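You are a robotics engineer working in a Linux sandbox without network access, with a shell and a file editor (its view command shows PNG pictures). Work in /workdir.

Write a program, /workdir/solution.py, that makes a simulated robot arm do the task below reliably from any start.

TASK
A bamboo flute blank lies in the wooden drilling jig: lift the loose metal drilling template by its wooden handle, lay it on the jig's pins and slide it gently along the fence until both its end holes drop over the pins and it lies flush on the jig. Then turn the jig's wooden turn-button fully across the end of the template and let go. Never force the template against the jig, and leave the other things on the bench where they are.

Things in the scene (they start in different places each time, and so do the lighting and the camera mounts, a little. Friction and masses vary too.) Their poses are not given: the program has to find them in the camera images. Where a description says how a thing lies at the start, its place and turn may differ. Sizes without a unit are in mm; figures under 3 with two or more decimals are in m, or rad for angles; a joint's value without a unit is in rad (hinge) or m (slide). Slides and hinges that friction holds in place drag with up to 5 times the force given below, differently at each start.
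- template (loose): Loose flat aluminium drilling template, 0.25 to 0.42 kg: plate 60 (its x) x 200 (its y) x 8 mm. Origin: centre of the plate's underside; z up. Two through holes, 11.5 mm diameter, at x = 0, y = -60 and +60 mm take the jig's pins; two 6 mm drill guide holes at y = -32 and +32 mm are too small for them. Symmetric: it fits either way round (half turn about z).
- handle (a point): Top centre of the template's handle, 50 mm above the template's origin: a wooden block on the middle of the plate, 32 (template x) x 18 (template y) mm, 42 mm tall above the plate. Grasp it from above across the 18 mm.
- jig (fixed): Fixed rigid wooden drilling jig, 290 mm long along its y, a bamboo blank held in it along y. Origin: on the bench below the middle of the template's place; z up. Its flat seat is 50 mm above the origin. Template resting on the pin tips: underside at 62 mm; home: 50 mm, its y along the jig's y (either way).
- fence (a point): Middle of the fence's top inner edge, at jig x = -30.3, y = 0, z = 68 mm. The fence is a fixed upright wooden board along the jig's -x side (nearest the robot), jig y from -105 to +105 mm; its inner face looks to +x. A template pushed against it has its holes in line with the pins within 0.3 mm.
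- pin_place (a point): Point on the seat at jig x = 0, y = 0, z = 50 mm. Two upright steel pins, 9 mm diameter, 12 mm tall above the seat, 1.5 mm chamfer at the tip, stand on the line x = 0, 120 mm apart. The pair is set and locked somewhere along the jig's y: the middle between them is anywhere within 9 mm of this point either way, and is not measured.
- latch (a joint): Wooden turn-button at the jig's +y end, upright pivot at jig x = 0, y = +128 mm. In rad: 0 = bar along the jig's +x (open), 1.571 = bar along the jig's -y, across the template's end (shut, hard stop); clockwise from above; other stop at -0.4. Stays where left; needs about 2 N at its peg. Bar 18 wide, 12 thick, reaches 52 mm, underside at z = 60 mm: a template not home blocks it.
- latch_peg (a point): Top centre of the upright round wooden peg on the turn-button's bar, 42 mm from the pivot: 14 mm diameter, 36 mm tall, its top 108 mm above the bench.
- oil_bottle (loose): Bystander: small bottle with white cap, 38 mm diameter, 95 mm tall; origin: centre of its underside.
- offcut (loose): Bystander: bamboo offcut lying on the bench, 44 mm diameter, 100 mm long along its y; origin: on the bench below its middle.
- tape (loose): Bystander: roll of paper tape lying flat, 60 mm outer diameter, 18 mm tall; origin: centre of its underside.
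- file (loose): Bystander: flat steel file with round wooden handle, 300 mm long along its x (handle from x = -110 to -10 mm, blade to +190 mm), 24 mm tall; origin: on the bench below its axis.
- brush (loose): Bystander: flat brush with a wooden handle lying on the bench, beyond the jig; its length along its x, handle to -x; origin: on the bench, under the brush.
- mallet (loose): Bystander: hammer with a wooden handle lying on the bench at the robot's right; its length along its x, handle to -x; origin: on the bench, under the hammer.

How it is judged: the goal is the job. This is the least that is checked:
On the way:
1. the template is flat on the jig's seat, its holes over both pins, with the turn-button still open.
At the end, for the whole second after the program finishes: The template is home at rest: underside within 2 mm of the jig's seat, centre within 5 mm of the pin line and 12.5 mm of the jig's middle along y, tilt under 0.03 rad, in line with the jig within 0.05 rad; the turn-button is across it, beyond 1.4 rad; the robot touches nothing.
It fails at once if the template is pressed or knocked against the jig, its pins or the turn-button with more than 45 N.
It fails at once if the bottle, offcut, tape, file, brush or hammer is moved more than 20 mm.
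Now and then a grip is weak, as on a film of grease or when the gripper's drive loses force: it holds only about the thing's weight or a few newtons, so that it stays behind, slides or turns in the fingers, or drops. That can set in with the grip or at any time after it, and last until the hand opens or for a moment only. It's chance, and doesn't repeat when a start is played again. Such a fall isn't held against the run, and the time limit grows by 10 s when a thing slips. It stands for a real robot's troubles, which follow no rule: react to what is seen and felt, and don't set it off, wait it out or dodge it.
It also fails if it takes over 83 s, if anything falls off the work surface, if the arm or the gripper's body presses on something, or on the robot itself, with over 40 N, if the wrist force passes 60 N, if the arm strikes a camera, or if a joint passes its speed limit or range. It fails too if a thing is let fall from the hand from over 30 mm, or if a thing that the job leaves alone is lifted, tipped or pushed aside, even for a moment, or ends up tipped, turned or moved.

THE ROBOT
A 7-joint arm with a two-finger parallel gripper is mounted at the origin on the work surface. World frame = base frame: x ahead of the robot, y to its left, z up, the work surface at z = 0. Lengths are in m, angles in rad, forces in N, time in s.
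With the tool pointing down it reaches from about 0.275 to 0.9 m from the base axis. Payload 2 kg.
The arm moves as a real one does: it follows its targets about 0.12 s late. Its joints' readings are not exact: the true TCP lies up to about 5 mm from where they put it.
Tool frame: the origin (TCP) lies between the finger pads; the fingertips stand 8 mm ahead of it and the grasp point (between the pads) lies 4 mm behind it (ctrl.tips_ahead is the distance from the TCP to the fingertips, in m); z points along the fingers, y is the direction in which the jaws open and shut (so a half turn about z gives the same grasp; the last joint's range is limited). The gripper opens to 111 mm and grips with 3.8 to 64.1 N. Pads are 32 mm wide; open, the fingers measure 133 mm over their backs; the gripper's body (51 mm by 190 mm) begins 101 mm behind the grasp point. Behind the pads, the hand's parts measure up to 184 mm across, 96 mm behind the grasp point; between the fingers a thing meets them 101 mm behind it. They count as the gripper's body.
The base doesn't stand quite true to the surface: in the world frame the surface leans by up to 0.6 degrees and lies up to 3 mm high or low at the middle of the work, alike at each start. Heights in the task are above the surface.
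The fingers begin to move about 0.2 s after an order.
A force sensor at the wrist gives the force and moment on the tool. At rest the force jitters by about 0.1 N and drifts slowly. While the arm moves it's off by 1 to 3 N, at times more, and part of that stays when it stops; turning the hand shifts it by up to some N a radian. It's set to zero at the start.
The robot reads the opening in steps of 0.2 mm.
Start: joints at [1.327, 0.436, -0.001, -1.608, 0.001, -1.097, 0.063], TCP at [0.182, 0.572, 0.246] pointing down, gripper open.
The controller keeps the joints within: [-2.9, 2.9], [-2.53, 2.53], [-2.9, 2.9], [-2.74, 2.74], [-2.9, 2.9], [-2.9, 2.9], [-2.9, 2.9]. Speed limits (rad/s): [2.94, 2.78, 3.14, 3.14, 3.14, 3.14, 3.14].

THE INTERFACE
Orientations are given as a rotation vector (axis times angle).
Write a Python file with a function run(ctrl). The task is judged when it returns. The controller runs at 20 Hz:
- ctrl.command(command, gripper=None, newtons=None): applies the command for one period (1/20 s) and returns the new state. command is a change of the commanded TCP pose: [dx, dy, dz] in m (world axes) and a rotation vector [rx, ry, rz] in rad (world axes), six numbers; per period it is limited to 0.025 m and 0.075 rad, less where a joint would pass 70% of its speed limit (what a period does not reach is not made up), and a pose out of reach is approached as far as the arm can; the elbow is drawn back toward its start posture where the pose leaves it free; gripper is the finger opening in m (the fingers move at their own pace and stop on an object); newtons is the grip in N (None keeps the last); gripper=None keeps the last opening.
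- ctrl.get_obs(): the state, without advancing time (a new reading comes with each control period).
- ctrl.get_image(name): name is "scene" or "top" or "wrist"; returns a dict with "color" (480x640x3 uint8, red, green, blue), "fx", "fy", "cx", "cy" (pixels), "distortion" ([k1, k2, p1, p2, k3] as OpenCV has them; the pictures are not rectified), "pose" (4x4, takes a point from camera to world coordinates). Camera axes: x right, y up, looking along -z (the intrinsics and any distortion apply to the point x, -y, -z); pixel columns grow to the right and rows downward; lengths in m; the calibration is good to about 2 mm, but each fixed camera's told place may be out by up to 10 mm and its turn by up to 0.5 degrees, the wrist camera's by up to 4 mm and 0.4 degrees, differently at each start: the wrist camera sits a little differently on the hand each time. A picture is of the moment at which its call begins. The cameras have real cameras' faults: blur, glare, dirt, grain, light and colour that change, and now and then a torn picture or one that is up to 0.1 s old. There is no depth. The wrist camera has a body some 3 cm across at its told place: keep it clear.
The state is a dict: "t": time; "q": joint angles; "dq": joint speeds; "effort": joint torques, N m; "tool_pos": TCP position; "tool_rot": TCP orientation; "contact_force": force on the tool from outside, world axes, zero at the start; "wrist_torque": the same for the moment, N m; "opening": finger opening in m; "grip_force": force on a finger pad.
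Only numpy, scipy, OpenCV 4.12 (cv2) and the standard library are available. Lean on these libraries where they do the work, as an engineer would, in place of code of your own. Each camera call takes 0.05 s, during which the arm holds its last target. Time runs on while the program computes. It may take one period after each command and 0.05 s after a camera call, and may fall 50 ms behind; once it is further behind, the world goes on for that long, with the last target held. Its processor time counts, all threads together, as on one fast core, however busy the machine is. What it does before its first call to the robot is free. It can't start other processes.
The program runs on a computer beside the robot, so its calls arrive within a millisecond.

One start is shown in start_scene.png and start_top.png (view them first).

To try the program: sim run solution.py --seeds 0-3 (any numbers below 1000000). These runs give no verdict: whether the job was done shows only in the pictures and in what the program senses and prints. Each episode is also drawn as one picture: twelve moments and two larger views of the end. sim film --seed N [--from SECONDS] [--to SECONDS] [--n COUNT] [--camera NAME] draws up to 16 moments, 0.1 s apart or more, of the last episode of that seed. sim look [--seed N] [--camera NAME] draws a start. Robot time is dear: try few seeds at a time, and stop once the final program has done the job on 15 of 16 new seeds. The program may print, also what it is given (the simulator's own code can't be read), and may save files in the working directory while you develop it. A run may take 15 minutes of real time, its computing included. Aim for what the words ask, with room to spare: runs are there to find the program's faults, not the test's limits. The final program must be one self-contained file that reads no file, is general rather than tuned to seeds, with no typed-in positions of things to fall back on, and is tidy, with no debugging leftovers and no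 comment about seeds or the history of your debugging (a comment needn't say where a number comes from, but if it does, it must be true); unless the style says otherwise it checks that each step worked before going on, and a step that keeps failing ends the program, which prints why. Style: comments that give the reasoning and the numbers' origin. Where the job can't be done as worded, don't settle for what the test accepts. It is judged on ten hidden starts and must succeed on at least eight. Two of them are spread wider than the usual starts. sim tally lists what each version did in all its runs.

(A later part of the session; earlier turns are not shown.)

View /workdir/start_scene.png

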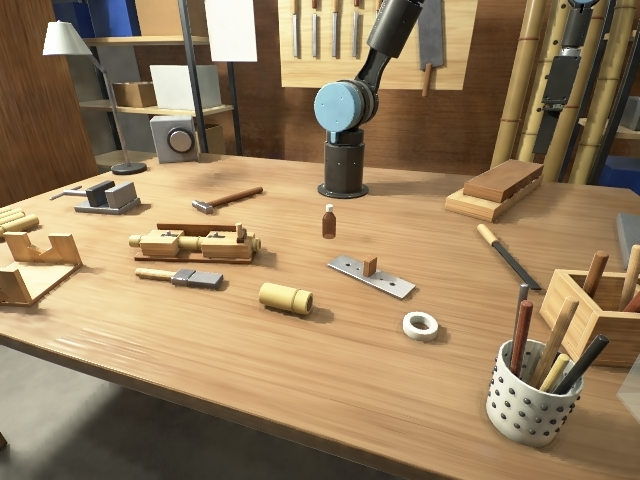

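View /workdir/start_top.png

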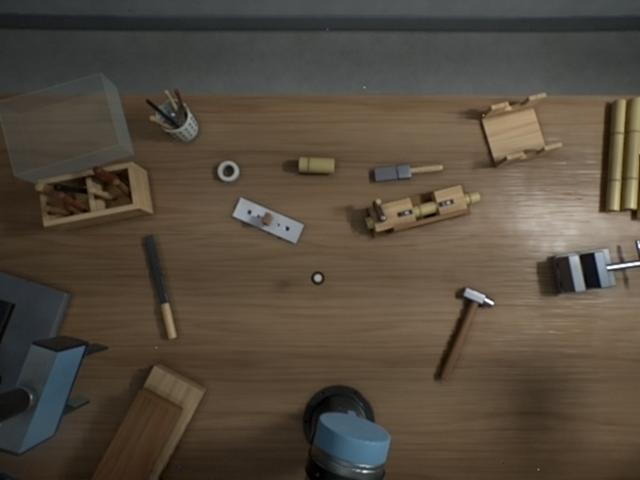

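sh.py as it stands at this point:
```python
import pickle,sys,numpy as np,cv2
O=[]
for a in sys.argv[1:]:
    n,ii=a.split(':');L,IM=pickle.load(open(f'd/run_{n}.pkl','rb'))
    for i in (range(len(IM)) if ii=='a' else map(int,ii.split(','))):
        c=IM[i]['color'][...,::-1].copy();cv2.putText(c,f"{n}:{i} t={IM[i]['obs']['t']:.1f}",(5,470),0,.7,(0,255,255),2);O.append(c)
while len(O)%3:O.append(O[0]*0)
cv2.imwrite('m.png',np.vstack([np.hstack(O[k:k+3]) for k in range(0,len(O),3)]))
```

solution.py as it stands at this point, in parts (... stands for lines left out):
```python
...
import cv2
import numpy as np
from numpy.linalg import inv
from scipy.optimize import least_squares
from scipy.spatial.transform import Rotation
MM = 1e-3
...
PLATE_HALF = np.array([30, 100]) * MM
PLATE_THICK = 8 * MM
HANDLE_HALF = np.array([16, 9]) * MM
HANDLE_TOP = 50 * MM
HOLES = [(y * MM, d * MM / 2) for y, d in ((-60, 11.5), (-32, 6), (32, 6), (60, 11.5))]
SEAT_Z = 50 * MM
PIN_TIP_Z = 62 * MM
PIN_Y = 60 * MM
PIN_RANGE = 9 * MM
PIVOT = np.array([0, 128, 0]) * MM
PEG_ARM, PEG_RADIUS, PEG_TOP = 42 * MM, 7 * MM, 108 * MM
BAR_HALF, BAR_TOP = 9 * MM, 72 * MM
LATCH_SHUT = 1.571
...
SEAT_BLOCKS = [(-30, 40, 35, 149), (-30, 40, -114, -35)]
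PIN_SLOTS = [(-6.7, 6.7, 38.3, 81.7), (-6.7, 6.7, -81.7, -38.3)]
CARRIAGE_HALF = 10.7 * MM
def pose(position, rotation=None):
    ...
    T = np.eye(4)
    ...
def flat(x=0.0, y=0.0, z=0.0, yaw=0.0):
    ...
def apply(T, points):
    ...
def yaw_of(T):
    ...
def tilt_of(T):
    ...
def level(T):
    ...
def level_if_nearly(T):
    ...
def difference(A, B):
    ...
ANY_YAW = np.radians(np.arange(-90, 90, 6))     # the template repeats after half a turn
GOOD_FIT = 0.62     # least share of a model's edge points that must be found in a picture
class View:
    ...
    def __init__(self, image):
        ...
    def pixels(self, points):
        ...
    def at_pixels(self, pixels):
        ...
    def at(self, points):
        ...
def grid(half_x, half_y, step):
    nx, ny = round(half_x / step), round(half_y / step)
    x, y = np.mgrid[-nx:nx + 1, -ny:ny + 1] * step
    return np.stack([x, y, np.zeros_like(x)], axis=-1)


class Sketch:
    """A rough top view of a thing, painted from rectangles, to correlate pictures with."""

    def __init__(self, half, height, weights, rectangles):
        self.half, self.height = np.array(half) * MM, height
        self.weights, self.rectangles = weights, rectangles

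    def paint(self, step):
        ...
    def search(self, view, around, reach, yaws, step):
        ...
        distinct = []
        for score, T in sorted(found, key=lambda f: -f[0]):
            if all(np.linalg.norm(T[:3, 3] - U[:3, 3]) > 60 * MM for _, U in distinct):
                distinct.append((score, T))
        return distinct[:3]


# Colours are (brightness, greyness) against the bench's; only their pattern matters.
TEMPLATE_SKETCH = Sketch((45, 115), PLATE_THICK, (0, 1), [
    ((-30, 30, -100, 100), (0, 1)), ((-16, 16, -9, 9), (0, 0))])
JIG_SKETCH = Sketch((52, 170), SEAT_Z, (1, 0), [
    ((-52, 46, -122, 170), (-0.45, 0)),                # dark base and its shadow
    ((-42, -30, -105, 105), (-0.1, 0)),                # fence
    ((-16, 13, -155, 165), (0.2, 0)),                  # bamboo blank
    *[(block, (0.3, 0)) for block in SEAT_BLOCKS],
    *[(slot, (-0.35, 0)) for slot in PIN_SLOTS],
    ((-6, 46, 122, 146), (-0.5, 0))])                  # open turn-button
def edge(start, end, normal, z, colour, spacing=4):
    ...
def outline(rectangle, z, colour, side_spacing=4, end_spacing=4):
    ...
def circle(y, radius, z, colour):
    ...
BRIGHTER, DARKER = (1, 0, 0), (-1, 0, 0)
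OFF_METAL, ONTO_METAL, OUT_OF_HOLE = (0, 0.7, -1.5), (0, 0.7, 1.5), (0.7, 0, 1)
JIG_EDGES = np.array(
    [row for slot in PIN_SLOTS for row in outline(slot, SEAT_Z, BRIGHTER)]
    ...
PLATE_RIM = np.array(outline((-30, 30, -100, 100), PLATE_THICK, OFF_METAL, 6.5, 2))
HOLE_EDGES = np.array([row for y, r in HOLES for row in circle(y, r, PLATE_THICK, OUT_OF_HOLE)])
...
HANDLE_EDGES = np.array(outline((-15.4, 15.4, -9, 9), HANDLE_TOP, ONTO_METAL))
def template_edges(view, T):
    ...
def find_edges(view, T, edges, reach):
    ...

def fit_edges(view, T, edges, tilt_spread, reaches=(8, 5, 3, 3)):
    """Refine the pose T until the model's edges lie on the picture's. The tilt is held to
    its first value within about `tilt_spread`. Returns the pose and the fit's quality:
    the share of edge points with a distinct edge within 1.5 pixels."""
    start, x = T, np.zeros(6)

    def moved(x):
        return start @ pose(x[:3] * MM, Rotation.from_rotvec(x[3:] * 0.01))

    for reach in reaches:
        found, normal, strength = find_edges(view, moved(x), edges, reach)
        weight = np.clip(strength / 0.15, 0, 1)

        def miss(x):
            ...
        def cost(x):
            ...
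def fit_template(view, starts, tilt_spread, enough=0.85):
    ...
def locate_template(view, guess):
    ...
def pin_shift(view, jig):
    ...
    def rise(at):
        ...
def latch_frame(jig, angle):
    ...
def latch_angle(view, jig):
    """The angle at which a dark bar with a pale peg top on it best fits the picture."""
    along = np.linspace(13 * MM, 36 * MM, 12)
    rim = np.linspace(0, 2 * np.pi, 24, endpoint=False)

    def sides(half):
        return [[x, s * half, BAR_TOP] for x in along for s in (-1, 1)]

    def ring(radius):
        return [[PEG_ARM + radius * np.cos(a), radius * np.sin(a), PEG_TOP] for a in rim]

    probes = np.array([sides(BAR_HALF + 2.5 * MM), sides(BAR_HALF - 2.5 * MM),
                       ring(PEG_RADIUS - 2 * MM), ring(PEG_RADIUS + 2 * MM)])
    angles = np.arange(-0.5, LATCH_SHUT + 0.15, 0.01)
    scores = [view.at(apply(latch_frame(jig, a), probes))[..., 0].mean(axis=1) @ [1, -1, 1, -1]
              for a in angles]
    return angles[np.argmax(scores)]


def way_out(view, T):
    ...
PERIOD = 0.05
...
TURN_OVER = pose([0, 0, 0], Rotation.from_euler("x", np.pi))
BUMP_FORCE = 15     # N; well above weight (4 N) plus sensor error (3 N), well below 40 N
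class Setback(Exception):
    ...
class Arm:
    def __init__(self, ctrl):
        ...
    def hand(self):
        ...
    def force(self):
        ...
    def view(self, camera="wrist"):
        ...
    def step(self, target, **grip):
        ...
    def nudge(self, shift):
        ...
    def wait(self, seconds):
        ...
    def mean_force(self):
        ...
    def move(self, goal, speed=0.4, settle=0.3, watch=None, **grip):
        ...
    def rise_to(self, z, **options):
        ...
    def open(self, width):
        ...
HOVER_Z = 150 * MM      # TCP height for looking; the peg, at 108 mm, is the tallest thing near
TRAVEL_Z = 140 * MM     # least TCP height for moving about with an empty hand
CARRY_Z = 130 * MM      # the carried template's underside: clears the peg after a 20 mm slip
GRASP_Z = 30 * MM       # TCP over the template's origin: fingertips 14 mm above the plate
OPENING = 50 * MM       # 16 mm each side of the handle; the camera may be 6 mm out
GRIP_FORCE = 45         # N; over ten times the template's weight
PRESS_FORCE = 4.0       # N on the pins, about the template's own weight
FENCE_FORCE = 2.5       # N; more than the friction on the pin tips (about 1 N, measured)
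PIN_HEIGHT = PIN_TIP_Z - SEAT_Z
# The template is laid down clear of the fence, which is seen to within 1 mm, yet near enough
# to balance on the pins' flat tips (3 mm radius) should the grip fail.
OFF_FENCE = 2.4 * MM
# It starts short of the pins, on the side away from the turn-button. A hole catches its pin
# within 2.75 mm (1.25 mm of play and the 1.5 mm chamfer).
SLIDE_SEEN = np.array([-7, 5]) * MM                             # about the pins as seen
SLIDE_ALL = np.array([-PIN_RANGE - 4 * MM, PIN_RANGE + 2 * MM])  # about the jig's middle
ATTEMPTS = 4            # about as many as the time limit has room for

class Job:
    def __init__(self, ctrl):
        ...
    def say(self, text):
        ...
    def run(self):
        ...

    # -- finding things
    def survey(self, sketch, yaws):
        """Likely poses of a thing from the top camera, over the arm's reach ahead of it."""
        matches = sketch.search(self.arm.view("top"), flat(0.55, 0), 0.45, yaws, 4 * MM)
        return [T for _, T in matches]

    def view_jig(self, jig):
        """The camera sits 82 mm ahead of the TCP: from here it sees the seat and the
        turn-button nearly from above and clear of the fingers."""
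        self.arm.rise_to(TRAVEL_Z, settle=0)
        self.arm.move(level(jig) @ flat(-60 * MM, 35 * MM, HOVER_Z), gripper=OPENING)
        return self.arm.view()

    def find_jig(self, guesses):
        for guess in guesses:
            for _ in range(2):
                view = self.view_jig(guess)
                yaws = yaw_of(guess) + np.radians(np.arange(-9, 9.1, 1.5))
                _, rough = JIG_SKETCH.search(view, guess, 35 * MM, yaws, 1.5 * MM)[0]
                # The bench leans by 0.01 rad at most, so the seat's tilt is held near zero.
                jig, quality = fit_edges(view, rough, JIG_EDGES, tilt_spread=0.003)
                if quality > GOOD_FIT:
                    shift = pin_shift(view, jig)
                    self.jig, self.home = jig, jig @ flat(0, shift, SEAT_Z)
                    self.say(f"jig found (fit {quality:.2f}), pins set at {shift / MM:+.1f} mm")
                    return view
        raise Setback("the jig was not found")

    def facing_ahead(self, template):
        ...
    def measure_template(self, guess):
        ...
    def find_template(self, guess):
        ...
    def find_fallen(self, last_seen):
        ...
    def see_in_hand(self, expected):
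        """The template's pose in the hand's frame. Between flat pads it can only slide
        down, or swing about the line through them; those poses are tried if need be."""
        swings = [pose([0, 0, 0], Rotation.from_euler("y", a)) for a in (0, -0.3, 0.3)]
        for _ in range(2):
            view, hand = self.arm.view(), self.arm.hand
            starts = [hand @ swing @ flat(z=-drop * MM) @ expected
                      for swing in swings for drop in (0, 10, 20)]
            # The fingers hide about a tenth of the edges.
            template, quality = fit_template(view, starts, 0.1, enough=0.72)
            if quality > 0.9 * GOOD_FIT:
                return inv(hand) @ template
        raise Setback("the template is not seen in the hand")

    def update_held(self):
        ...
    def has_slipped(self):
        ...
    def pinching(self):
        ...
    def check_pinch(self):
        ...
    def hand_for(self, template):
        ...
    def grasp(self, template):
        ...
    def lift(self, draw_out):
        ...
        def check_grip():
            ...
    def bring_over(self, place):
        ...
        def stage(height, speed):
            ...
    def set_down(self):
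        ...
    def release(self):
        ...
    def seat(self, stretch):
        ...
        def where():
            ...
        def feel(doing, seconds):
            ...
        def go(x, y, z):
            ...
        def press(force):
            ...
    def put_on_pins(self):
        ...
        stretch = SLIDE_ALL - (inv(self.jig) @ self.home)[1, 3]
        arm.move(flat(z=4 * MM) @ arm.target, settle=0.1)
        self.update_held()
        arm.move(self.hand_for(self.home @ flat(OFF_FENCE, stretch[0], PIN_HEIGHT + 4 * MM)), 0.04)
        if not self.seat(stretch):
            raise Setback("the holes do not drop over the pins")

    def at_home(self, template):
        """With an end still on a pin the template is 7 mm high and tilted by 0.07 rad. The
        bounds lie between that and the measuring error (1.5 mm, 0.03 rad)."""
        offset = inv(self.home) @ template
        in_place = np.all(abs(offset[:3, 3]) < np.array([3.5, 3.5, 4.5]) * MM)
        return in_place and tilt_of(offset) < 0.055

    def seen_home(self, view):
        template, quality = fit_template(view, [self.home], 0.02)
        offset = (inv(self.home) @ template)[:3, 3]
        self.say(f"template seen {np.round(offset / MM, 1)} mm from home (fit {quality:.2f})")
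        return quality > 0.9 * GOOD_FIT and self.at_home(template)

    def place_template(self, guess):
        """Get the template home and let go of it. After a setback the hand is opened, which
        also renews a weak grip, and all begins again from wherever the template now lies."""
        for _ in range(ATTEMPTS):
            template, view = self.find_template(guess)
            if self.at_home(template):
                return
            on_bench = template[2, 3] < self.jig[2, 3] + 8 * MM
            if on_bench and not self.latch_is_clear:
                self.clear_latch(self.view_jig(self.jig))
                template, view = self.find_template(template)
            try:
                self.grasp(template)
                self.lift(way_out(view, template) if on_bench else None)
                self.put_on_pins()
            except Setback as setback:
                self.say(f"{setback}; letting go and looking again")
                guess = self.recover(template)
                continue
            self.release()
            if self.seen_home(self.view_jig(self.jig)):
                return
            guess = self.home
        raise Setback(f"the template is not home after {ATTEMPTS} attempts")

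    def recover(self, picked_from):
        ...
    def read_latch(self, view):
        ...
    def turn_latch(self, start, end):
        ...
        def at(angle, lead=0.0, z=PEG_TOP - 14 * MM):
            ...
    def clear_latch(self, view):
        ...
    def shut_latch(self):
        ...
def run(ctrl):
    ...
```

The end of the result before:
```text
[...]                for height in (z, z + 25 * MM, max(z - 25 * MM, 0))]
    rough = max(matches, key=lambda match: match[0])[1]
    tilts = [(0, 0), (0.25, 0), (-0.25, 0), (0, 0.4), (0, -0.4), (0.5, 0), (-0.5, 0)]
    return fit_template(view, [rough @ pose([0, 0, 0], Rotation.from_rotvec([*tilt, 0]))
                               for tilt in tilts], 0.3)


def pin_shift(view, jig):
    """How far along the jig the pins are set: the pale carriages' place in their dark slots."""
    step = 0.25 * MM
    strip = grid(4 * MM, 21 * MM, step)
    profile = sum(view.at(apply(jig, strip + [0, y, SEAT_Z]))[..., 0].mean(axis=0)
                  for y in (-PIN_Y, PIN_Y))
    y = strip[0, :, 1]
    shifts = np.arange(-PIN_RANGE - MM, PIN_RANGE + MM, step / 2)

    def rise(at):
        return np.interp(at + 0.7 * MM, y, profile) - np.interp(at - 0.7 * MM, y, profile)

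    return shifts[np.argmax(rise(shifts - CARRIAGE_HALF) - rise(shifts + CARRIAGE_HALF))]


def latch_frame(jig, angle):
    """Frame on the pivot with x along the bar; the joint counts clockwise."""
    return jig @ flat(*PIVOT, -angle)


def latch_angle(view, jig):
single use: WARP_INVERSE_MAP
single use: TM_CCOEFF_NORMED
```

```bash
cd /workdir; cat > t7.py <<'E'
from solution import *
import pickle,glob
rng=np.random.default_rng(0);np.set_printoptions(precision=2,suppress=True,linewidth=200)
def deg(im,k):
    c=im['color'].astype(np.float32)
    if k==1:c=c*.4+rng.normal(0,4,c.shape)
    if k==2:c=c*1.6+25
    if k==3:c=cv2.GaussianBlur(c,(0,0),1.5)+rng.normal(0,6,c.shape)
    return View(dict(im,color=np.clip(c,0,255).astype(np.uint8)))
R={k:[] for k in range(4)};FP=[]
for f in sorted(glob.glob('d/run_*.pkl')):
    L,IM=pickle.load(open(f,'rb'))
    g=JIG_SKETCH.search(View(IM[0]),flat(.55,0),.45,np.radians(np.arange(-72,73,4)),.004)[0][1]
    t=TEMPLATE_SKETCH.search(View(IM[1]),flat(.55,0),.45,ANY_YAW,.004)[0][1]
    ref=None
    for k in range(4):
        P=flat(*rng.uniform(-.008,.008,2),0,rng.uniform(-.05,.05));G=g@P
        v=deg(IM[2],k);r=JIG_SKETCH.search(v,G,.035,yaw_of(G)+np.radians(np.arange(-9,9.1,1.5)),.0015)[0][1]
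        J,q=fit_edges(v,r,JIG_EDGES,.003);sh=pin_shift(v,J);a=latch_angle(v,J)
        T,q2=locate_template(deg(IM[3],k),t@P);e=deg(IM[-1],k);a2=latch_angle(e,J);U,q3=fit_template(e,[J@flat(0,sh,SEAT_Z)],.02)
        x=np.r_[J[:3,3]*1e3,yaw_of(J)*100,sh*1e3,a,a2,T[:3,3]*1e3,U[2,3]*1e3]
        if ref is None: ref=x;FP.append([fit_template(v,[J@flat(0,sh,SEAT_Z)],.02)[1],locate_template(v,J@flat(z=.05))[1],fit_edges(View(IM[3]),T@flat(z=-.042),JIG_EDGES,.003)[1]])
        if q2<.5: x[7:10]=ref[7:10];print('no template',f,k,q2)
        R[k].append(np.r_[abs(x-ref),1-q,1-q2,1-q3,way_out(deg(IM[3],k),T) is not None])
print('Jxyz yaw*100 shift latch latchEnd Txyz Uz 1-q 1-q2 1-q3 cover')
for k in R:print(k,np.max(R[k],0),np.sum(R[k],0)[-1]);print(' ',np.median(R[k],0))
print(np.max(FP,0))
E
python3 t7.py
```

```text
Jxyz yaw*100 shift latch latchEnd Txyz Uz 1-q 1-q2 1-q3 cover
0 [0.   0.   0.   0.   0.   0.   0.   0.   0.   0.   0.   0.15 0.26 0.22 1.  ] 2.0
  [0.   0.   0.   0.   0.   0.   0.   0.   0.   0.   0.   0.07 0.04 0.08 0.  ]
1 [ 0.09  0.1   0.33  0.06  0.25  0.03  0.01  4.07 12.46 17.2   0.42  0.14  0.27  0.24  1.  ] 2.0
  [0.02 0.03 0.12 0.03 0.   0.   0.   0.06 0.07 0.24 0.19 0.07 0.05 0.11 0.  ]
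2 [ 1.92  1.63 13.08  2.3   1.88  0.13  0.02 10.76 47.99 61.14  7.74  0.85  0.44  0.48  1.  ] 1.0
  [0.14 0.07 0.66 0.04 0.25 0.01 0.   0.04 0.08 0.19 0.62 0.15 0.06 0.15 0.  ]
3 [ 0.21  0.2   1.38  0.1   0.5   0.01  0.01  4.25 14.03 19.17  1.11  0.16  0.3   0.25  1.  ] 2.0
  [0.06 0.05 0.29 0.04 0.12 0.01 0.   0.08 0.09 0.64 0.32 0.09 0.11 0.13 0.  ]
[0.43 0.52 0.56]
```

```bash
cd /workdir; cat >> t7.py <<'E'
F=sorted(glob.glob('d/run_*.pkl'));O=[]
for k in R:
  for f,r in zip(F,R[k]):
    if r[:3].max()>2 or r[7:10].max()>2.5 or r[-4:-1].max()>.33 or r[-1] or r[10]>2.5 or r[5]>.06:
        print(k,f,r)
        if k==2:
            L,IM=pickle.load(open(f,'rb'));O+=[np.clip(IM[i]['color'][...,::-1]*1.6+25,0,255).astype(np.uint8)[::2,::2] for i in (2,3,-1)]
cv2.imwrite('m.png',np.vstack([np.hstack(O[k:k+3]) for k in range(0,len(O),3)]))
E
python3 t7.py | tail -n +11
```

View /workdir/m.png

```text
0 d/run_629301.pkl [0.   0.   0.   0.   0.   0.   0.   0.   0.   0.   0.   0.07 0.26 0.14 1.  ]
0 d/run_689715.pkl [0.   0.   0.   0.   0.   0.   0.   0.   0.   0.   0.   0.1  0.18 0.14 1.  ]
1 d/run_629301.pkl [ 0.03  0.03  0.09  0.05  0.    0.01  0.    4.07 12.46 17.2   0.09  0.07  0.27  0.13  1.  ]
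1 d/run_689715.pkl [0.07 0.03 0.04 0.01 0.   0.   0.   0.03 0.39 1.45 0.03 0.11 0.12 0.19 1.  ]
2 d/run_235318.pkl [ 1.92  1.63 13.08  1.11  1.88  0.13  0.02  0.6   0.8   4.72  1.7   0.85  0.37  0.48  0.  ]
2 d/run_61812.pkl [0.24 0.06 1.33 0.1  0.75 0.11 0.   0.02 0.03 0.07 0.5  0.23 0.04 0.11 0.  ]
2 d/run_629301.pkl [ 0.09  0.13  0.88  0.04  0.25  0.02  0.   10.76 47.99 61.14  0.21  0.1   0.44  0.15  0.  ]
2 d/run_688460.pkl [0.08 0.09 0.39 0.04 0.25 0.01 0.   0.04 0.2  0.9  1.67 0.18 0.03 0.35 0.  ]
2 d/run_689715.pkl [0.08 0.11 0.26 0.13 0.   0.   0.   0.01 0.17 0.17 0.53 0.15 0.17 0.15 1.  ]
2 d/run_715858.pkl [1.81 0.25 0.66 2.3  0.25 0.01 0.01 0.04 0.05 1.68 7.74 0.65 0.14 0.25 0.  ]
2 d/run_918855.pkl [0.14 0.27 0.01 0.   0.38 0.01 0.   0.01 0.08 0.59 6.11 0.11 0.1  0.26 0.  ]
3 d/run_629301.pkl [ 0.    0.07  0.23  0.01  0.25  0.    0.    4.25 14.03 19.17  0.04  0.06  0.3   0.15  1.  ]
3 d/run_689715.pkl [0.03 0.03 0.22 0.04 0.   0.01 0.   0.12 0.99 3.92 0.24 0.12 0.2  0.21 1.  ]
```

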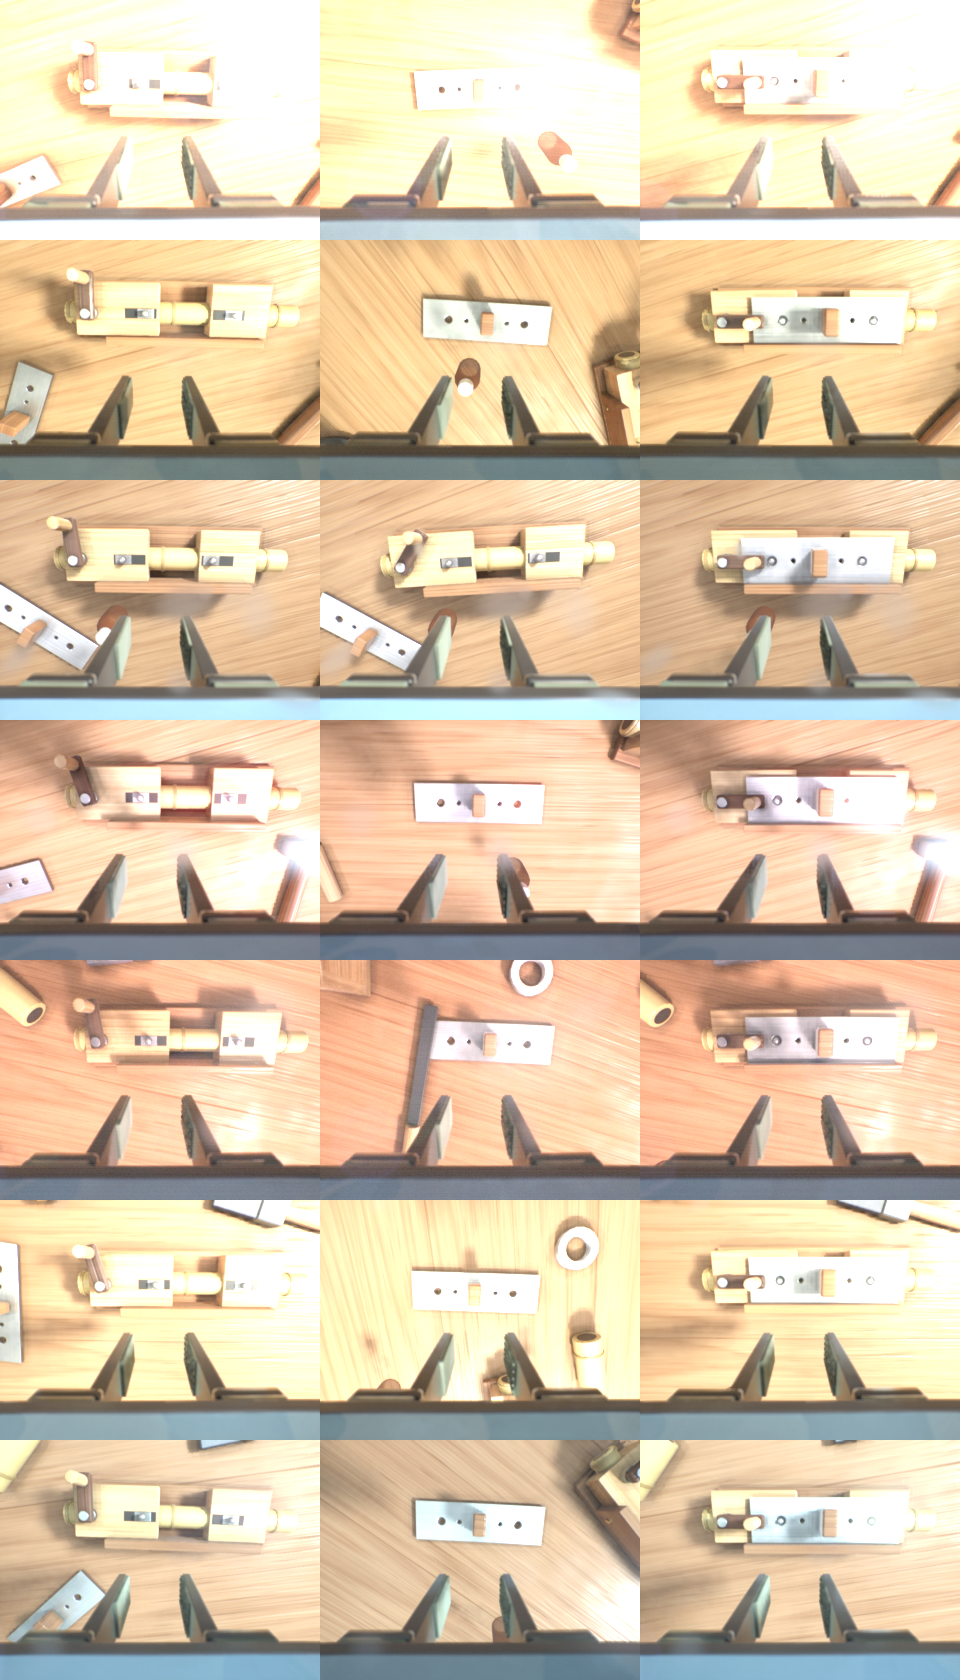

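```bash
cd /workdir; python3 - <<'E'
s=open('ctl.py').read()
s=s.replace("def view_jig(self, jig):","def view_jig(self, jig, along=35 * MM):").replace("flat(-60 * MM, 35 * MM, HOVER_Z)","flat(-60 * MM, along, HOVER_Z)")
s=s.replace('''            for _ in range(2):
                view = self.view_jig(guess)
''','''            for along in (35 * MM, -10 * MM):   # a second place escapes glare or dirt
                view = self.view_jig(guess, along)
''')
a=s.index('    def at_home');b=s.index('    def place_template')
s=s[:a]+'''    def at_home(self, template):
        """Judged by sight alone. With an end still on a pin the template is 7 mm high and
        tilted by 0.07 rad; the bounds lie between that and the measuring error (1.5 mm,
        0.03 rad)."""
        offset = inv(self.home) @ template
        in_place = np.all(abs(offset[:3, 3]) < np.array([3.5, 3.5, 4.5]) * MM)
        return in_place and tilt_of(offset) < 0.055

    def still_home(self, view):
        """The seated template has been neither shifted nor lifted back onto the pin tips.
        Its exact height is known already, so glare may put the camera's some way out."""
        template, quality = fit_template(view, [self.home], 0.02)
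        offset = (inv(self.home) @ template)[:3, 3]
        self.say(f"template seen {np.round(offset / MM, 1)} mm from home (fit {quality:.2f})")
        return quality > 0.9 * GOOD_FIT and np.all(abs(offset) < np.array([3.5, 3.5, 8]) * MM)

'''+s[b:]
s=s.replace("seen_home","still_home")
s=s.replace('''            template, view = self.find_template(guess)
            if self.at_home(template):
''','''            template, view = self.find_template(guess)
            if self.at_home(template):      # it may have dropped over the pins as it slipped
''')
open('ctl.py','w').write(s)
s=open('vis.py').read()
s=s.replace('''    """A rough top view of a thing, painted from rectangles, to correlate pictures with."""''','''    """A rough top view of a thing, to correlate pictures with. It is painted from rectangles
    (mm) on a patch of size +-`half` (mm) at `height`; `weights` are the two channels'."""''')
s=s.replace('''    def moved(x):
''','''    def moved(x):
        """x is in mm and hundredths of a radian, each worth about a pixel."""
''')
s=s.replace("# Colours are (brightness, greyness) against the bench's; only their pattern matters.","# Colours are (brightness, greyness) against the bench's; only their pattern matters. The\n# jig's were read off an average of top pictures.")
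open('vis.py','w').write(s)
E
cat vis.py ctl.py > solution.py;awk 'length>100' solution.py; sim run solution.py --seeds 2000-2007 | grep -v drawn
```

```text
seed 2000: ran (42.83 s, 0.28 s of it while the program computed)
  peaks (forces smoothed over 0.04 s; joint_speed as a share of its limit): {'wrist_N': 14.02, 'joint_speed': 0.49}
  printed:
      3.6 s  jig found (fit 0.94), pins set at +2.8 mm
      3.6 s  turn-button at -0.16 rad
      5.9 s  template found (fit 0.99), -1 mm up, tilted 0.02 rad
     10.0 s  the grip has weakened; letting go and looking again
     13.5 s  template found (fit 1.00), -1 mm up, tilted 0.02 rad
     24.7 s  on the pins, 10.2 mm over the seat
     25.5 s  at the fence, +0.4 mm from where it was seen
     27.7 s  dropping over the pins, -0.7 mm from where they were seen
     29.0 s  seated, 11.8 mm below the pin tips
     31.4 s  template seen [ 1.3 -0.7 -1.2] mm from home (fit 0.95)
     31.8 s  turn-button at -0.16 rad
     37.7 s  turn-button pushed round, last with 12.4 N (friction 6.8 N)
     41.5 s  turn-button at 1.55 rad
     41.5 s  template seen [ 1.4 -0.7 -1.4] mm from home (fit 0.92)
     41.5 s  done
seed 2001: ran (33.99 s, 0.24 s of it while the program computed)
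  peaks (forces smoothed over 0.04 s; joint_speed as a share of its limit): {'wrist_N': 10.07, 'joint_speed': 0.55}
  printed:
      3.4 s  jig found (fit 0.97), pins set at -1.5 mm
      3.4 s  turn-button at -0.20 rad
      5.8 s  template found (fit 0.96), -1 mm up, tilted 0.01 rad
     16.9 s  on the pins, 11.2 mm over the seat
     17.5 s  at the fence, +0.9 mm from where it was seen
     19.9 s  dropping over the pins, -0.1 mm from where they were seen
     21.1 s  seated, 11.7 mm below the pin tips
     23.5 s  template seen [ 0.8 -0.9 -0.4] mm from home (fit 0.94)
     23.9 s  turn-button at -0.19 rad
     29.2 s  turn-button pushed round, last with 10.2 N (friction 4.9 N)
     32.7 s  turn-button at 1.54 rad
     32.7 s  template seen [ 1.  -0.9 -0.5] mm from home (fit 0.89)
     32.7 s  done
seed 2002: ran (33.41 s, 0.21 s of it while the program computed)
  peaks (forces smoothed over 0.04 s; joint_speed as a share of its limit): {'wrist_N': 11.29, 'joint_speed': 0.32}
  printed:
      3.4 s  jig found (fit 0.91), pins set at -1.2 mm
      3.4 s  turn-button at -0.28 rad
      5.4 s  template found (fit 0.97), -2 mm up, tilted 0.03 rad
     15.6 s  on the pins, 12.3 mm over the seat
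     16.2 s  at the fence, +1.0 mm from where it was seen
     18.1 s  dropping over the pins, -0.4 mm from where they were seen
     19.5 s  seated, 12.0 mm below the pin tips
     21.9 s  template seen [ 1.2 -0.5  0.3] mm from home (fit 0.94)
     22.3 s  turn-button at -0.27 rad
     28.4 s  turn-button pushed round, last with 10.0 N (friction 3.6 N)
     32.1 s  turn-button at 1.55 rad
     32.1 s  template seen [ 1.2 -0.5  0.4] mm from home (fit 0.94)
     32.1 s  done
seed 2003: ran (32.8 s, 0.25 s of it while the program computed)
  peaks (forces smoothed over 0.04 s; joint_speed as a share of its limit): {'wrist_N': 17.75, 'joint_speed': 0.35}
  printed:
      3.0 s  jig found (fit 0.95), pins set at +8.5 mm
      3.0 s  turn-button at -0.28 rad
      4.7 s  template found (fit 0.99), -5 mm up, tilted 0.01 rad
     14.4 s  on the pins, 11.9 mm over the seat
     15.1 s  at the fence, +0.5 mm from where it was seen
     17.7 s  dropping over the pins, -0.7 mm from where they were seen
     19.0 s  seated, 12.1 mm below the pin tips
     21.4 s  template seen [ 1.2 -0.3  0.1] mm from home (fit 0.94)
     21.8 s  turn-button at -0.28 rad
     27.8 s  turn-button pushed round, last with 14.2 N (friction 8.6 N)
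     31.5 s  turn-button at 1.56 rad
     31.5 s  template seen [ 1.3 -0.3  0.3] mm from home (fit 0.90)
     31.5 s  done
seed 2004: ran (55.08 s, 0.23 s of it while the program computed)
  peaks (forces smoothed over 0.04 s; joint_speed as a share of its limit): {'wrist_N': 6.99, 'joint_speed': 0.46}
  printed:
      3.2 s  jig found (fit 0.96), pins set at +0.5 mm
      3.2 s  turn-button at -0.32 rad
      5.4 s  template found (fit 1.00), -5 mm up, tilted 0.01 rad
     15.7 s  on the pins, 11.5 mm over the seat
     16.4 s  at the fence, +0.5 mm from where it was seen
     18.5 s  dropping over the pins, -0.5 mm from where they were seen
     19.8 s  seated, 11.7 mm below the pin tips
     22.2 s  template seen [ 1.5 -0.3  0.3] mm from home (fit 0.96)
     22.6 s  turn-button at 0.77 rad
     28.8 s  turn-button pushed round, last with -0.8 N (friction 2.0 N)
     33.0 s  turn-button at 0.77 rad
     39.2 s  turn-button pushed round, last with -0.3 N (friction 2.0 N)
     43.4 s  turn-button at 0.77 rad
     49.6 s  turn-button pushed round, last with -0.1 N (friction 2.0 N)
     53.8 s  turn-button at 0.77 rad
     53.8 s  giving up: the turn-button does not shut
seed 2005: ran (33.27 s, 0.27 s of it while the program computed)
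  peaks (forces smoothed over 0.04 s; joint_speed as a share of its limit): {'wrist_N': 11.82, 'joint_speed': 0.46}
  printed:
      3.4 s  jig found (fit 0.96), pins set at -8.2 mm
      3.4 s  turn-button at -0.09 rad
      5.5 s  template found (fit 0.98), -0 mm up, tilted 0.01 rad
     15.8 s  on the pins, 11.6 mm over the seat
     16.6 s  at the fence, +0.0 mm from where it was seen
     18.7 s  dropping over the pins, -1.1 mm from where they were seen
     20.0 s  seated, 11.8 mm below the pin tips
     22.4 s  template seen [ 0.7 -0.2  0.1] mm from home (fit 0.87)
     22.8 s  turn-button at -0.07 rad
     28.4 s  turn-button pushed round, last with 8.7 N (friction 2.8 N)
     32.0 s  turn-button at 1.55 rad
     32.0 s  template seen [ 0.8 -0.2  0.1] mm from home (fit 0.88)
     32.0 s  done
seed 2006: ran (32.66 s, 0.26 s of it while the program computed)
  peaks (forces smoothed over 0.04 s; joint_speed as a share of its limit): {'wrist_N': 18.92, 'joint_speed': 0.33}
  printed:
      3.4 s  jig found (fit 0.96), pins set at -3.5 mm
      3.4 s  turn-button at 0.27 rad
      5.2 s  template found (fit 0.93), 0 mm up, tilted 0.02 rad
     15.3 s  on the pins, 12.3 mm over the seat
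     16.1 s  at the fence, +0.3 mm from where it was seen
     18.0 s  dropping over the pins, -1.2 mm from where they were seen
     19.4 s  seated, 12.1 mm below the pin tips
     21.8 s  template seen [1.  0.4 0.5] mm from home (fit 0.92)
     22.2 s  turn-button at 0.31 rad
     27.6 s  turn-button pushed round, last with 15.9 N (friction 10.7 N)
     31.4 s  turn-button at 1.55 rad
     31.4 s  template seen [1.1 0.5 0.4] mm from home (fit 0.86)
     31.4 s  done
seed 2007: ran (33.13 s, 0.28 s of it while the program computed)
  peaks (forces smoothed over 0.04 s; joint_speed as a share of its limit): {'wrist_N': 11.57, 'joint_speed': 0.35}
  printed:
      3.4 s  jig found (fit 0.91), pins set at -4.0 mm
      3.4 s  turn-button at -0.09 rad
      5.3 s  template found (fit 0.95), -2 mm up, tilted 0.00 rad
     15.8 s  on the pins, 11.0 mm over the seat
     16.4 s  at the fence, +0.9 mm from where it was seen
     18.8 s  dropping over the pins, -0.1 mm from where they were seen
     20.1 s  seated, 12.0 mm below the pin tips
     22.5 s  template seen [ 1.2 -0.6 -0.1] mm from home (fit 0.95)
     22.9 s  turn-button at -0.08 rad
     28.3 s  turn-button pushed round, last with 9.3 N (friction 3.2 N)
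     31.8 s  turn-button at 1.54 rad
     31.8 s  template seen [ 1.3 -0.6 -0. ] mm from home (fit 0.93)
     31.8 s  done
8 run
```

```bash
cd /workdir; cat solution.py harness.py > dev.py; sim run dev.py --seeds 2004 | grep -E "log|button"; n=$(ls -t d/run_* | head -1 | tr -dc 0-9); echo $n; python3 sh.py $n:2,-5,-4
```

View /workdir/m.png

```text
      3.2 s  turn-button at -0.32 rad
     22.6 s  turn-button at 0.78 rad
     28.8 s  turn-button pushed round, last with -0.7 N (friction 2.0 N)
     33.0 s  turn-button at 0.77 rad
     39.2 s  turn-button pushed round, last with -0.5 N (friction 2.0 N)
     43.4 s  turn-button at 0.77 rad
     49.6 s  turn-button pushed round, last with -0.3 N (friction 2.0 N)
     53.8 s  turn-button at 0.77 rad
     53.8 s  giving up: the turn-button does not shut
    log 691122
691122
```

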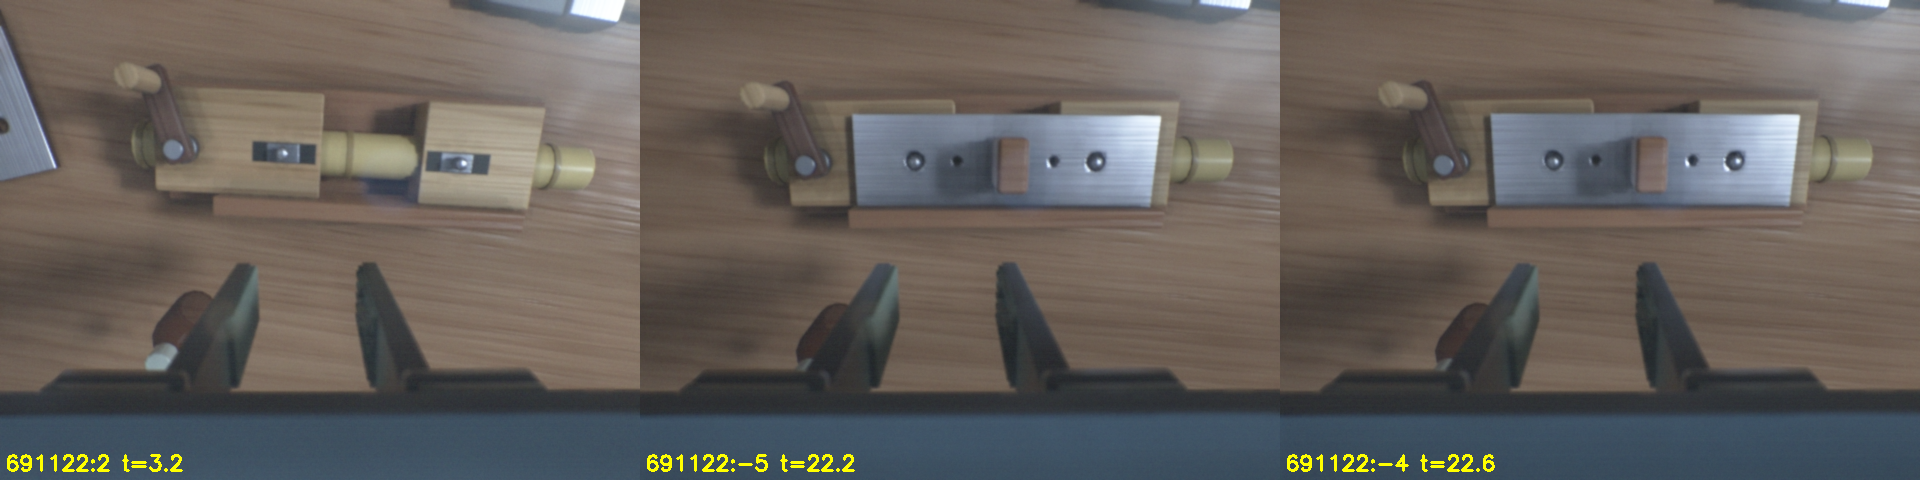

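```bash
cd /workdir; cat > t8.py <<'E'
from solution import *
import pickle,glob
rng=np.random.default_rng(0);np.set_printoptions(precision=2,suppress=True,linewidth=200)
def deg(im,k):
    c=im['color'].astype(np.float32)
    if k==1:c=c*.4+rng.normal(0,4,c.shape)
    if k==2:c=c*1.35+20
    if k==3:c=cv2.GaussianBlur(c,(0,0),1.5)*.7+30+rng.normal(0,6,c.shape)
    return View(dict(im,color=np.clip(c,0,255).astype(np.uint8)))
D=[]
for f in sorted(glob.glob('d/run_*.pkl')):
    L,IM=pickle.load(open(f,'rb'))
    g=JIG_SKETCH.search(View(IM[0]),flat(.55,0),.45,np.radians(np.arange(-72,73,4)),.004)[0][1]
    v=View(IM[2]);r=JIG_SKETCH.search(v,g,.035,yaw_of(g)+np.radians(np.arange(-9,9.1,1.5)),.0015)[0][1]
    J,q=fit_edges(v,r,JIG_EDGES,.003);a=latch_angle(v,J);bad='691122' in f
    for k in range(4):
        D+=[(f,k,deg(IM[2],k),J,a),(f,k,deg(IM[-2],k),J,.26 if '918855' in f else a)]
        if not bad:D.append((f,k,deg(IM[-1],k),J,1.56))
along=np.linspace(13*MM,36*MM,12);rim=np.linspace(0,2*np.pi,24,endpoint=False)
sides=lambda h:[[x,s*h,BAR_TOP] for s in (-1,1) for x in along]
ring=lambda r:[[PEG_ARM+r*np.cos(a),r*np.sin(a),PEG_TOP] for a in rim]
P=np.array([sides(BAR_HALF+.0025),sides(BAR_HALF-.0025),ring(PEG_RADIUS-.002),ring(PEG_RADIUS+.002),ring(.002),sides(.003)]);A=np.arange(-.5,1.72,.01)
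X=[np.array([v.at(apply(latch_frame(J,a),P)) for a in A]) for f,k,v,J,t in D]
def parts(x):
    L=x[...,0];bar=L[:,0]-L[:,1];peg=L[:,2]-L[:,3];return L,bar,peg
def s0(x):L,b,p=parts(x);return b.mean(1)+p.mean(1)
def s1(x):L,b,p=parts(x);return np.tanh(b/.1).mean(1)+np.tanh(p/.1).mean(1)
def s2(x):L,b,p=parts(x);return s1(x)+np.tanh((np.median(L[:,4],1)-np.median(L[:,5],1))/.4)
def s3(x):L,b,p=parts(x);return s2(x)-3*L[:,[2,4]].std((1,2))
def s4(x):
    L,b,p=parts(x);return s3(x)-2*np.abs(L[:,[1,5]]-np.median(L[:,[1,5]],(1,2))[:,None,None]).mean((1,2))
def s5(x):L,b,p=parts(x);return np.tanh(b/.1).mean(1)+np.tanh(p/.1).mean(1)+2*(np.percentile(L[:,[2,4]],20,axis=(1,2))-np.percentile(L[:,[1,5]],70,axis=(1,2)))
for s in (s0,s1,s2,s3,s4,s5):
    M=[];E=[]
    for x,(f,k,v,J,t) in zip(X,D):
        y=s(x);M.append((y[abs(A-t)<.1].max()-y[abs(A-t)>.3].max())/(y.max()-np.median(y)));E.append(A[y.argmax()]-t)
    E=np.array(E);sh=np.array([d[4]>1.5 for d in D])
    print(s.__name__,np.sort(M)[:8],np.median(M).round(2),E[~sh].min(),E[~sh].max(),'shut',1.56+E[sh].min(),1.56+E[sh].max())
E
python3 t8.py
```

```text
s0 [-0.06 -0.04 -0.03  0.1   0.12  0.17  0.22  0.23] 0.66 -0.09000000000000008 1.090000000000001 shut 1.5400000000000018 1.570000000000002
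s1 [-0.32 -0.18 -0.11 -0.1  -0.09 -0.09 -0.07  0.02] 0.63 -0.22999999999999954 1.5700000000000012 shut 1.5100000000000016 1.610000000000002
s2 [-0.08 -0.06  0.07  0.08  0.1   0.13  0.13  0.14] 0.59 -0.22999999999999954 0.26000000000000023 shut 1.5100000000000016 1.610000000000002
s3 [0.09 0.11 0.13 0.16 0.18 0.19 0.19 0.2 ] 0.6 -0.21999999999999953 0.2100000000000002 shut 1.5200000000000018 1.5800000000000018
s4 [0.05 0.06 0.08 0.1  0.12 0.13 0.14 0.15] 0.61 -0.21999999999999953 0.2500000000000002 shut 1.5200000000000018 1.5800000000000018
s5 [0.11 0.11 0.13 0.13 0.16 0.18 0.22 0.24] 0.66 -0.21999999999999953 0.2400000000000002 shut 1.4900000000000018 1.5900000000000016
```

```bash
cd /workdir; python3 - <<'E'
s=open('t8.py').read();s=s[:s.index('for s in (s0')]
s+='''
import itertools
def feats(x):
    L,b,p=parts(x);C=x[...,1]
    top=L[:,[2,4]].reshape(len(A),-1);bar=L[:,[1,5]].reshape(len(A),-1)
    return np.array([b.mean(1),p.mean(1),np.minimum(b[:,:12].mean(1),b[:,12:].mean(1)),np.median(p,1),np.median(top,1)-np.median(bar,1),-top.std(1),-(C[:,[2,4]].mean((1,2))-C.mean())])
F=np.array([feats(x) for x in X]);T=np.array([d[4] for d in D]);near=abs(A-T[:,None])<.1;far=abs(A-T[:,None])>.3;res=[]
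for w in itertools.product((0,1),(0,1,2),(0,1),(0,1),(0,.5,1),(0,1,2,3),(0,1)):
    if sum(w[:5])==0:continue
    y=np.einsum('f,nfa->na',w,F);M=(np.where(near,y,-9).max(1)-np.where(far,y,-9).max(1))/(y.max(1)-np.median(y,1));E=A[y.argmax(1)]-T
    res.append((np.sort(M)[:6].mean(),w,np.sort(M)[:4],abs(E[T<1]).max(),1.56+E[T>1].min(),1.56+E[T>1].max()))
for r in sorted(res,key=lambda r:-r[0])[:14]:print(r[1:3],np.array(r[3:]))
'''
open('t9.py','w').write(s)
E
python3 t9.py
```

```text
((1, 0, 0, 1, 0.5, 1, 0), array([0.37, 0.38, 0.39, 0.4 ])) [0.04 1.53 1.56]
((0, 1, 1, 1, 0.5, 2, 0), array([0.35, 0.36, 0.37, 0.39])) [0.05 1.53 1.57]
((0, 1, 1, 1, 0.5, 3, 0), array([0.35, 0.36, 0.36, 0.4 ])) [0.05 1.53 1.57]
((1, 1, 0, 1, 0.5, 2, 0), array([0.34, 0.35, 0.38, 0.39])) [0.22 1.53 1.58]
((1, 1, 0, 1, 0.5, 1, 0), array([0.34, 0.34, 0.35, 0.4 ])) [0.24 1.53 1.56]
((0, 0, 1, 1, 0.5, 2, 0), array([0.37, 0.37, 0.37, 0.37])) [0.21 1.53 1.59]
((1, 1, 0, 1, 0.5, 3, 0), array([0.35, 0.35, 0.36, 0.37])) [0.22 1.53 1.58]
((1, 2, 1, 1, 1, 3, 0), array([0.32, 0.33, 0.35, 0.37])) [0.04 1.53 1.57]
((1, 0, 0, 1, 0.5, 2, 0), array([0.34, 0.35, 0.35, 0.35])) [0.05 1.53 1.56]
((0, 1, 1, 1, 0.5, 1, 0), array([0.32, 0.35, 0.36, 0.37])) [0.22 1.53 1.56]
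((0, 1, 1, 1, 1, 3, 0), array([0.31, 0.31, 0.36, 0.37])) [0.05 1.53 1.57]
((1, 1, 0, 1, 1, 3, 0), array([0.3 , 0.31, 0.36, 0.38])) [0.05 1.53 1.58]
((1, 1, 0, 1, 1, 2, 0), array([0.29, 0.31, 0.36, 0.38])) [0.05 1.53 1.58]
((1, 1, 0, 1, 1, 1, 0), array([0.3 , 0.31, 0.34, 0.38])) [0.04 1.53 1.56]
```

```bash
cd /workdir; python3 - <<'E'
s=open('vis.py').read()
a=s.index('    probes = np.array([sides(')
s=s[:a]+'''    probes = np.array([sides(BAR_HALF + 2.5 * MM), sides(BAR_HALF - 2.5 * MM), sides(3 * MM),
                       ring(PEG_RADIUS + 2 * MM), ring(PEG_RADIUS - 2 * MM), ring(2 * MM)])

    def score(angle):
        """The bar is darker than what lies beside it; the peg's top is paler than most of
        its surroundings, paler than the bar, and evenly lit. No single cue is enough: in
        dim light the template's bright corner can outdo the bar's own edges."""
        beside, bar_edge, bar_middle, around, peg_edge, peg_middle = view.at(
            apply(latch_frame(jig, angle), probes))[..., 0]
        bar, peg = np.r_[bar_edge, bar_middle], np.r_[peg_edge, peg_middle]
        return (np.mean(beside - bar_edge) + np.median(peg_edge - around)
                + 0.5 * (np.median(peg) - np.median(bar)) - np.std(peg))

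    return max(np.arange(-0.5, LATCH_SHUT + 0.15, 0.01), key=score)
'''
open('vis.py','w').write(s)
s=open('ctl.py').read()
s=s.replace("seen to within 1 mm","seen to about 1 mm").replace("OFF_FENCE = 2.4","OFF_FENCE = 2.6")
open('ctl.py','w').write(s)
E
cat vis.py ctl.py > solution.py; sim run solution.py --seeds 2004 | grep -E "seed|button|done|giving"; sim run solution.py --seeds 3000-3007 | grep -v drawn | tee r1.txt
```

```text
seed 2004: ran (33.53 s, 0.33 s of it while the program computed)
      3.2 s  turn-button at -0.31 rad
     22.7 s  turn-button at -0.29 rad
     28.6 s  turn-button pushed round, last with 9.6 N (friction 3.1 N)
     32.2 s  turn-button at 1.55 rad
     32.2 s  done
seed 2004 drawn, picture: /workdir/pics/film_40_2004.png
seed 3000: ran (34.55 s, 0.35 s of it while the program computed)
  peaks (forces smoothed over 0.04 s; joint_speed as a share of its limit): {'wrist_N': 12.87, 'joint_speed': 0.32}
  printed:
      3.6 s  jig found (fit 0.90), pins set at -4.0 mm
      3.6 s  turn-button at -0.27 rad
      5.8 s  template found (fit 0.94), -3 mm up, tilted 0.01 rad
     16.7 s  on the pins, 12.1 mm over the seat
     17.5 s  at the fence, +0.5 mm from where it was seen
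     19.7 s  dropping over the pins, -0.5 mm from where they were seen
     21.1 s  seated, 12.0 mm below the pin tips
     23.5 s  template seen [ 0.6 -0.2  0.4] mm from home (fit 0.85)
     23.9 s  turn-button at -0.27 rad
     29.6 s  turn-button pushed round, last with 8.5 N (friction 3.4 N)
     33.2 s  turn-button at 1.52 rad
     33.2 s  template seen [ 0.7 -0.1  0.6] mm from home (fit 0.82)
     33.2 s  done
seed 3001: ran (33.92 s, 0.32 s of it while the program computed)
  peaks (forces smoothed over 0.04 s; joint_speed as a share of its limit): {'wrist_N': 12.13, 'joint_speed': 0.36}
  printed:
      3.6 s  jig found (fit 0.95), pins set at -8.2 mm
      3.6 s  turn-button at -0.07 rad
      5.7 s  template found (fit 1.00), 2 mm up, tilted 0.00 rad
     16.5 s  on the pins, 11.6 mm over the seat
     17.1 s  at the fence, +1.0 mm from where it was seen
     19.6 s  dropping over the pins, +0.4 mm from where they were seen
     20.9 s  seated, 12.0 mm below the pin tips
     23.3 s  template seen [ 0.4 -1.   0.2] mm from home (fit 0.93)
     23.7 s  turn-button at -0.05 rad
     29.0 s  turn-button pushed round, last with 10.0 N (friction 4.6 N)
     32.6 s  turn-button at 1.53 rad
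     32.6 s  template seen [ 0.4 -1.   0.2] mm from home (fit 0.91)
     32.6 s  done
seed 3002: ran (32.57 s, 0.33 s of it while the program computed)
  peaks (forces smoothed over 0.04 s; joint_speed as a share of its limit): {'wrist_N': 12.68, 'joint_speed': 0.42}
  printed:
      3.2 s  jig found (fit 0.99), pins set at -5.7 mm
      3.2 s  turn-button at 0.05 rad
      5.1 s  template found (fit 0.87), 0 mm up, tilted 0.01 rad
     15.3 s  on the pins, 11.0 mm over the seat
     16.1 s  at the fence, +0.6 mm from where it was seen
     18.3 s  dropping over the pins, -1.3 mm from where they were seen
     19.6 s  seated, 11.9 mm below the pin tips
     21.9 s  template seen [ 0.5  0.1 -0.7] mm from home (fit 0.93)
     22.3 s  turn-button at 0.05 rad
     27.7 s  turn-button pushed round, last with 7.2 N (friction 2.0 N)
     31.2 s  turn-button at 1.56 rad
     31.2 s  template seen [ 0.5  0.1 -1. ] mm from home (fit 0.92)
     31.2 s  done
seed 3003: ran (32.29 s, 0.34 s of it while the program computed)
  peaks (forces smoothed over 0.04 s; joint_speed as a share of its limit): {'wrist_N': 13.31, 'joint_speed': 0.32}
  printed:
      3.4 s  jig found (fit 0.83), pins set at -6.0 mm
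      3.4 s  turn-button at -0.02 rad
      5.0 s  template found (fit 0.99), -1 mm up, tilted 0.01 rad
     14.8 s  on the pins, 11.2 mm over the seat
     15.4 s  at the fence, +0.7 mm from where it was seen
     17.7 s  dropping over the pins, -0.1 mm from where they were seen
     19.0 s  seated, 11.9 mm below the pin tips
     21.4 s  template seen [ 0.8  0.1 -0.4] mm from home (fit 0.96)
     21.8 s  turn-button at -0.03 rad
     27.3 s  turn-button pushed round, last with 11.1 N (friction 4.9 N)
     30.9 s  turn-button at 1.56 rad
     30.9 s  template seen [ 1.   0.1 -0.5] mm from home (fit 0.93)
     30.9 s  done
seed 3004: ran (33.78 s, 0.23 s of it while the program computed)
  peaks (forces smoothed over 0.04 s; joint_speed as a share of its limit): {'wrist_N': 16.22, 'joint_speed': 0.34}
  printed:
      3.3 s  jig found (fit 0.88), pins set at -4.9 mm
      3.3 s  turn-button at -0.27 rad
      5.2 s  template found (fit 0.92), -0 mm up, tilted 0.02 rad
     15.8 s  on the pins, 11.6 mm over the seat
     16.6 s  at the fence, +0.2 mm from where it was seen
     18.4 s  dropping over the pins, -0.5 mm from where they were seen
     19.8 s  seated, 12.1 mm below the pin tips
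     22.1 s  template seen [ 1.3 -0.1  0.2] mm from home (fit 0.93)
     22.5 s  turn-button at -0.27 rad
     28.7 s  turn-button pushed round, last with 12.1 N (friction 7.0 N)
     32.5 s  turn-button at 1.54 rad
     32.5 s  template seen [ 1.3 -0.   0.2] mm from home (fit 0.90)
     32.5 s  done
seed 3005: ran (34.51 s, 0.31 s of it while the program computed)
  peaks (forces smoothed over 0.04 s; joint_speed as a share of its limit): {'wrist_N': 14.1, 'joint_speed': 0.45}
  printed:
      3.4 s  jig found (fit 0.92), pins set at +6.0 mm
      3.4 s  turn-button at 0.03 rad
      5.8 s  template found (fit 0.95), 2 mm up, tilted 0.01 rad
     15.8 s  on the pins, 12.4 mm over the seat
     17.0 s  at the fence, -2.7 mm from where it was seen
     19.0 s  dropping over the pins, -0.5 mm from where they were seen
     20.4 s  seated, 12.1 mm below the pin tips
     20.4 s  the handle has moved in the fingers; letting go and looking again
     22.9 s  template found (fit 0.97), 52 mm up, tilted 0.01 rad
     23.8 s  turn-button at 0.00 rad
     29.5 s  turn-button pushed round, last with 10.1 N (friction 4.9 N)
     33.2 s  turn-button at 1.56 rad
     33.2 s  template seen [-0.2 -0.1  0.8] mm from home (fit 0.91)
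     33.2 s  done
seed 3006: ran (34.11 s, 0.31 s of it while the program computed)
  peaks (forces smoothed over 0.04 s; joint_speed as a share of its limit): {'wrist_N': 17.47, 'joint_speed': 0.33}
  printed:
      3.2 s  jig found (fit 0.90), pins set at -7.4 mm
      3.2 s  turn-button at -0.17 rad
      5.1 s  template found (fit 0.97), -1 mm up, tilted 0.01 rad
     15.3 s  on the pins, 12.2 mm over the seat
     16.0 s  at the fence, +1.0 mm from where it was seen
     18.6 s  dropping over the pins, -0.0 mm from where they were seen
     20.0 s  seated, 12.1 mm below the pin tips
     22.4 s  template seen [ 0.8 -0.5  1.1] mm from home (fit 0.99)
     22.8 s  turn-button at -0.18 rad
     28.9 s  turn-button pushed round, last with 13.6 N (friction 7.6 N)
     32.8 s  turn-button at 1.53 rad
     32.8 s  template seen [ 0.9 -0.5  1.1] mm from home (fit 0.96)
     32.8 s  done
seed 3007: ran (33.98 s, 0.33 s of it while the program computed)
  peaks (forces smoothed over 0.04 s; joint_speed as a share of its limit): {'wrist_N': 10.27, 'joint_speed': 0.33}
  printed:
      3.4 s  jig found (fit 0.90), pins set at -2.5 mm
      3.4 s  turn-button at -0.03 rad
      5.3 s  template found (fit 0.99), -1 mm up, tilted 0.01 rad
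     15.9 s  on the pins, 10.6 mm over the seat
     17.1 s  at the fence, -2.5 mm from where it was seen
     19.0 s  dropping over the pins, -1.1 mm from where they were seen
     20.4 s  seated, 12.2 mm below the pin tips
     22.7 s  template seen [ 0.2 -0.2 -0. ] mm from home (fit 0.97)
     23.1 s  turn-button at -0.02 rad
     28.9 s  turn-button pushed round, last with 9.7 N (friction 4.4 N)
     32.6 s  turn-button at 1.56 rad
     32.6 s  template seen [ 0.4 -0.2 -0.4] mm from home (fit 0.93)
     32.6 s  done
8 run
```

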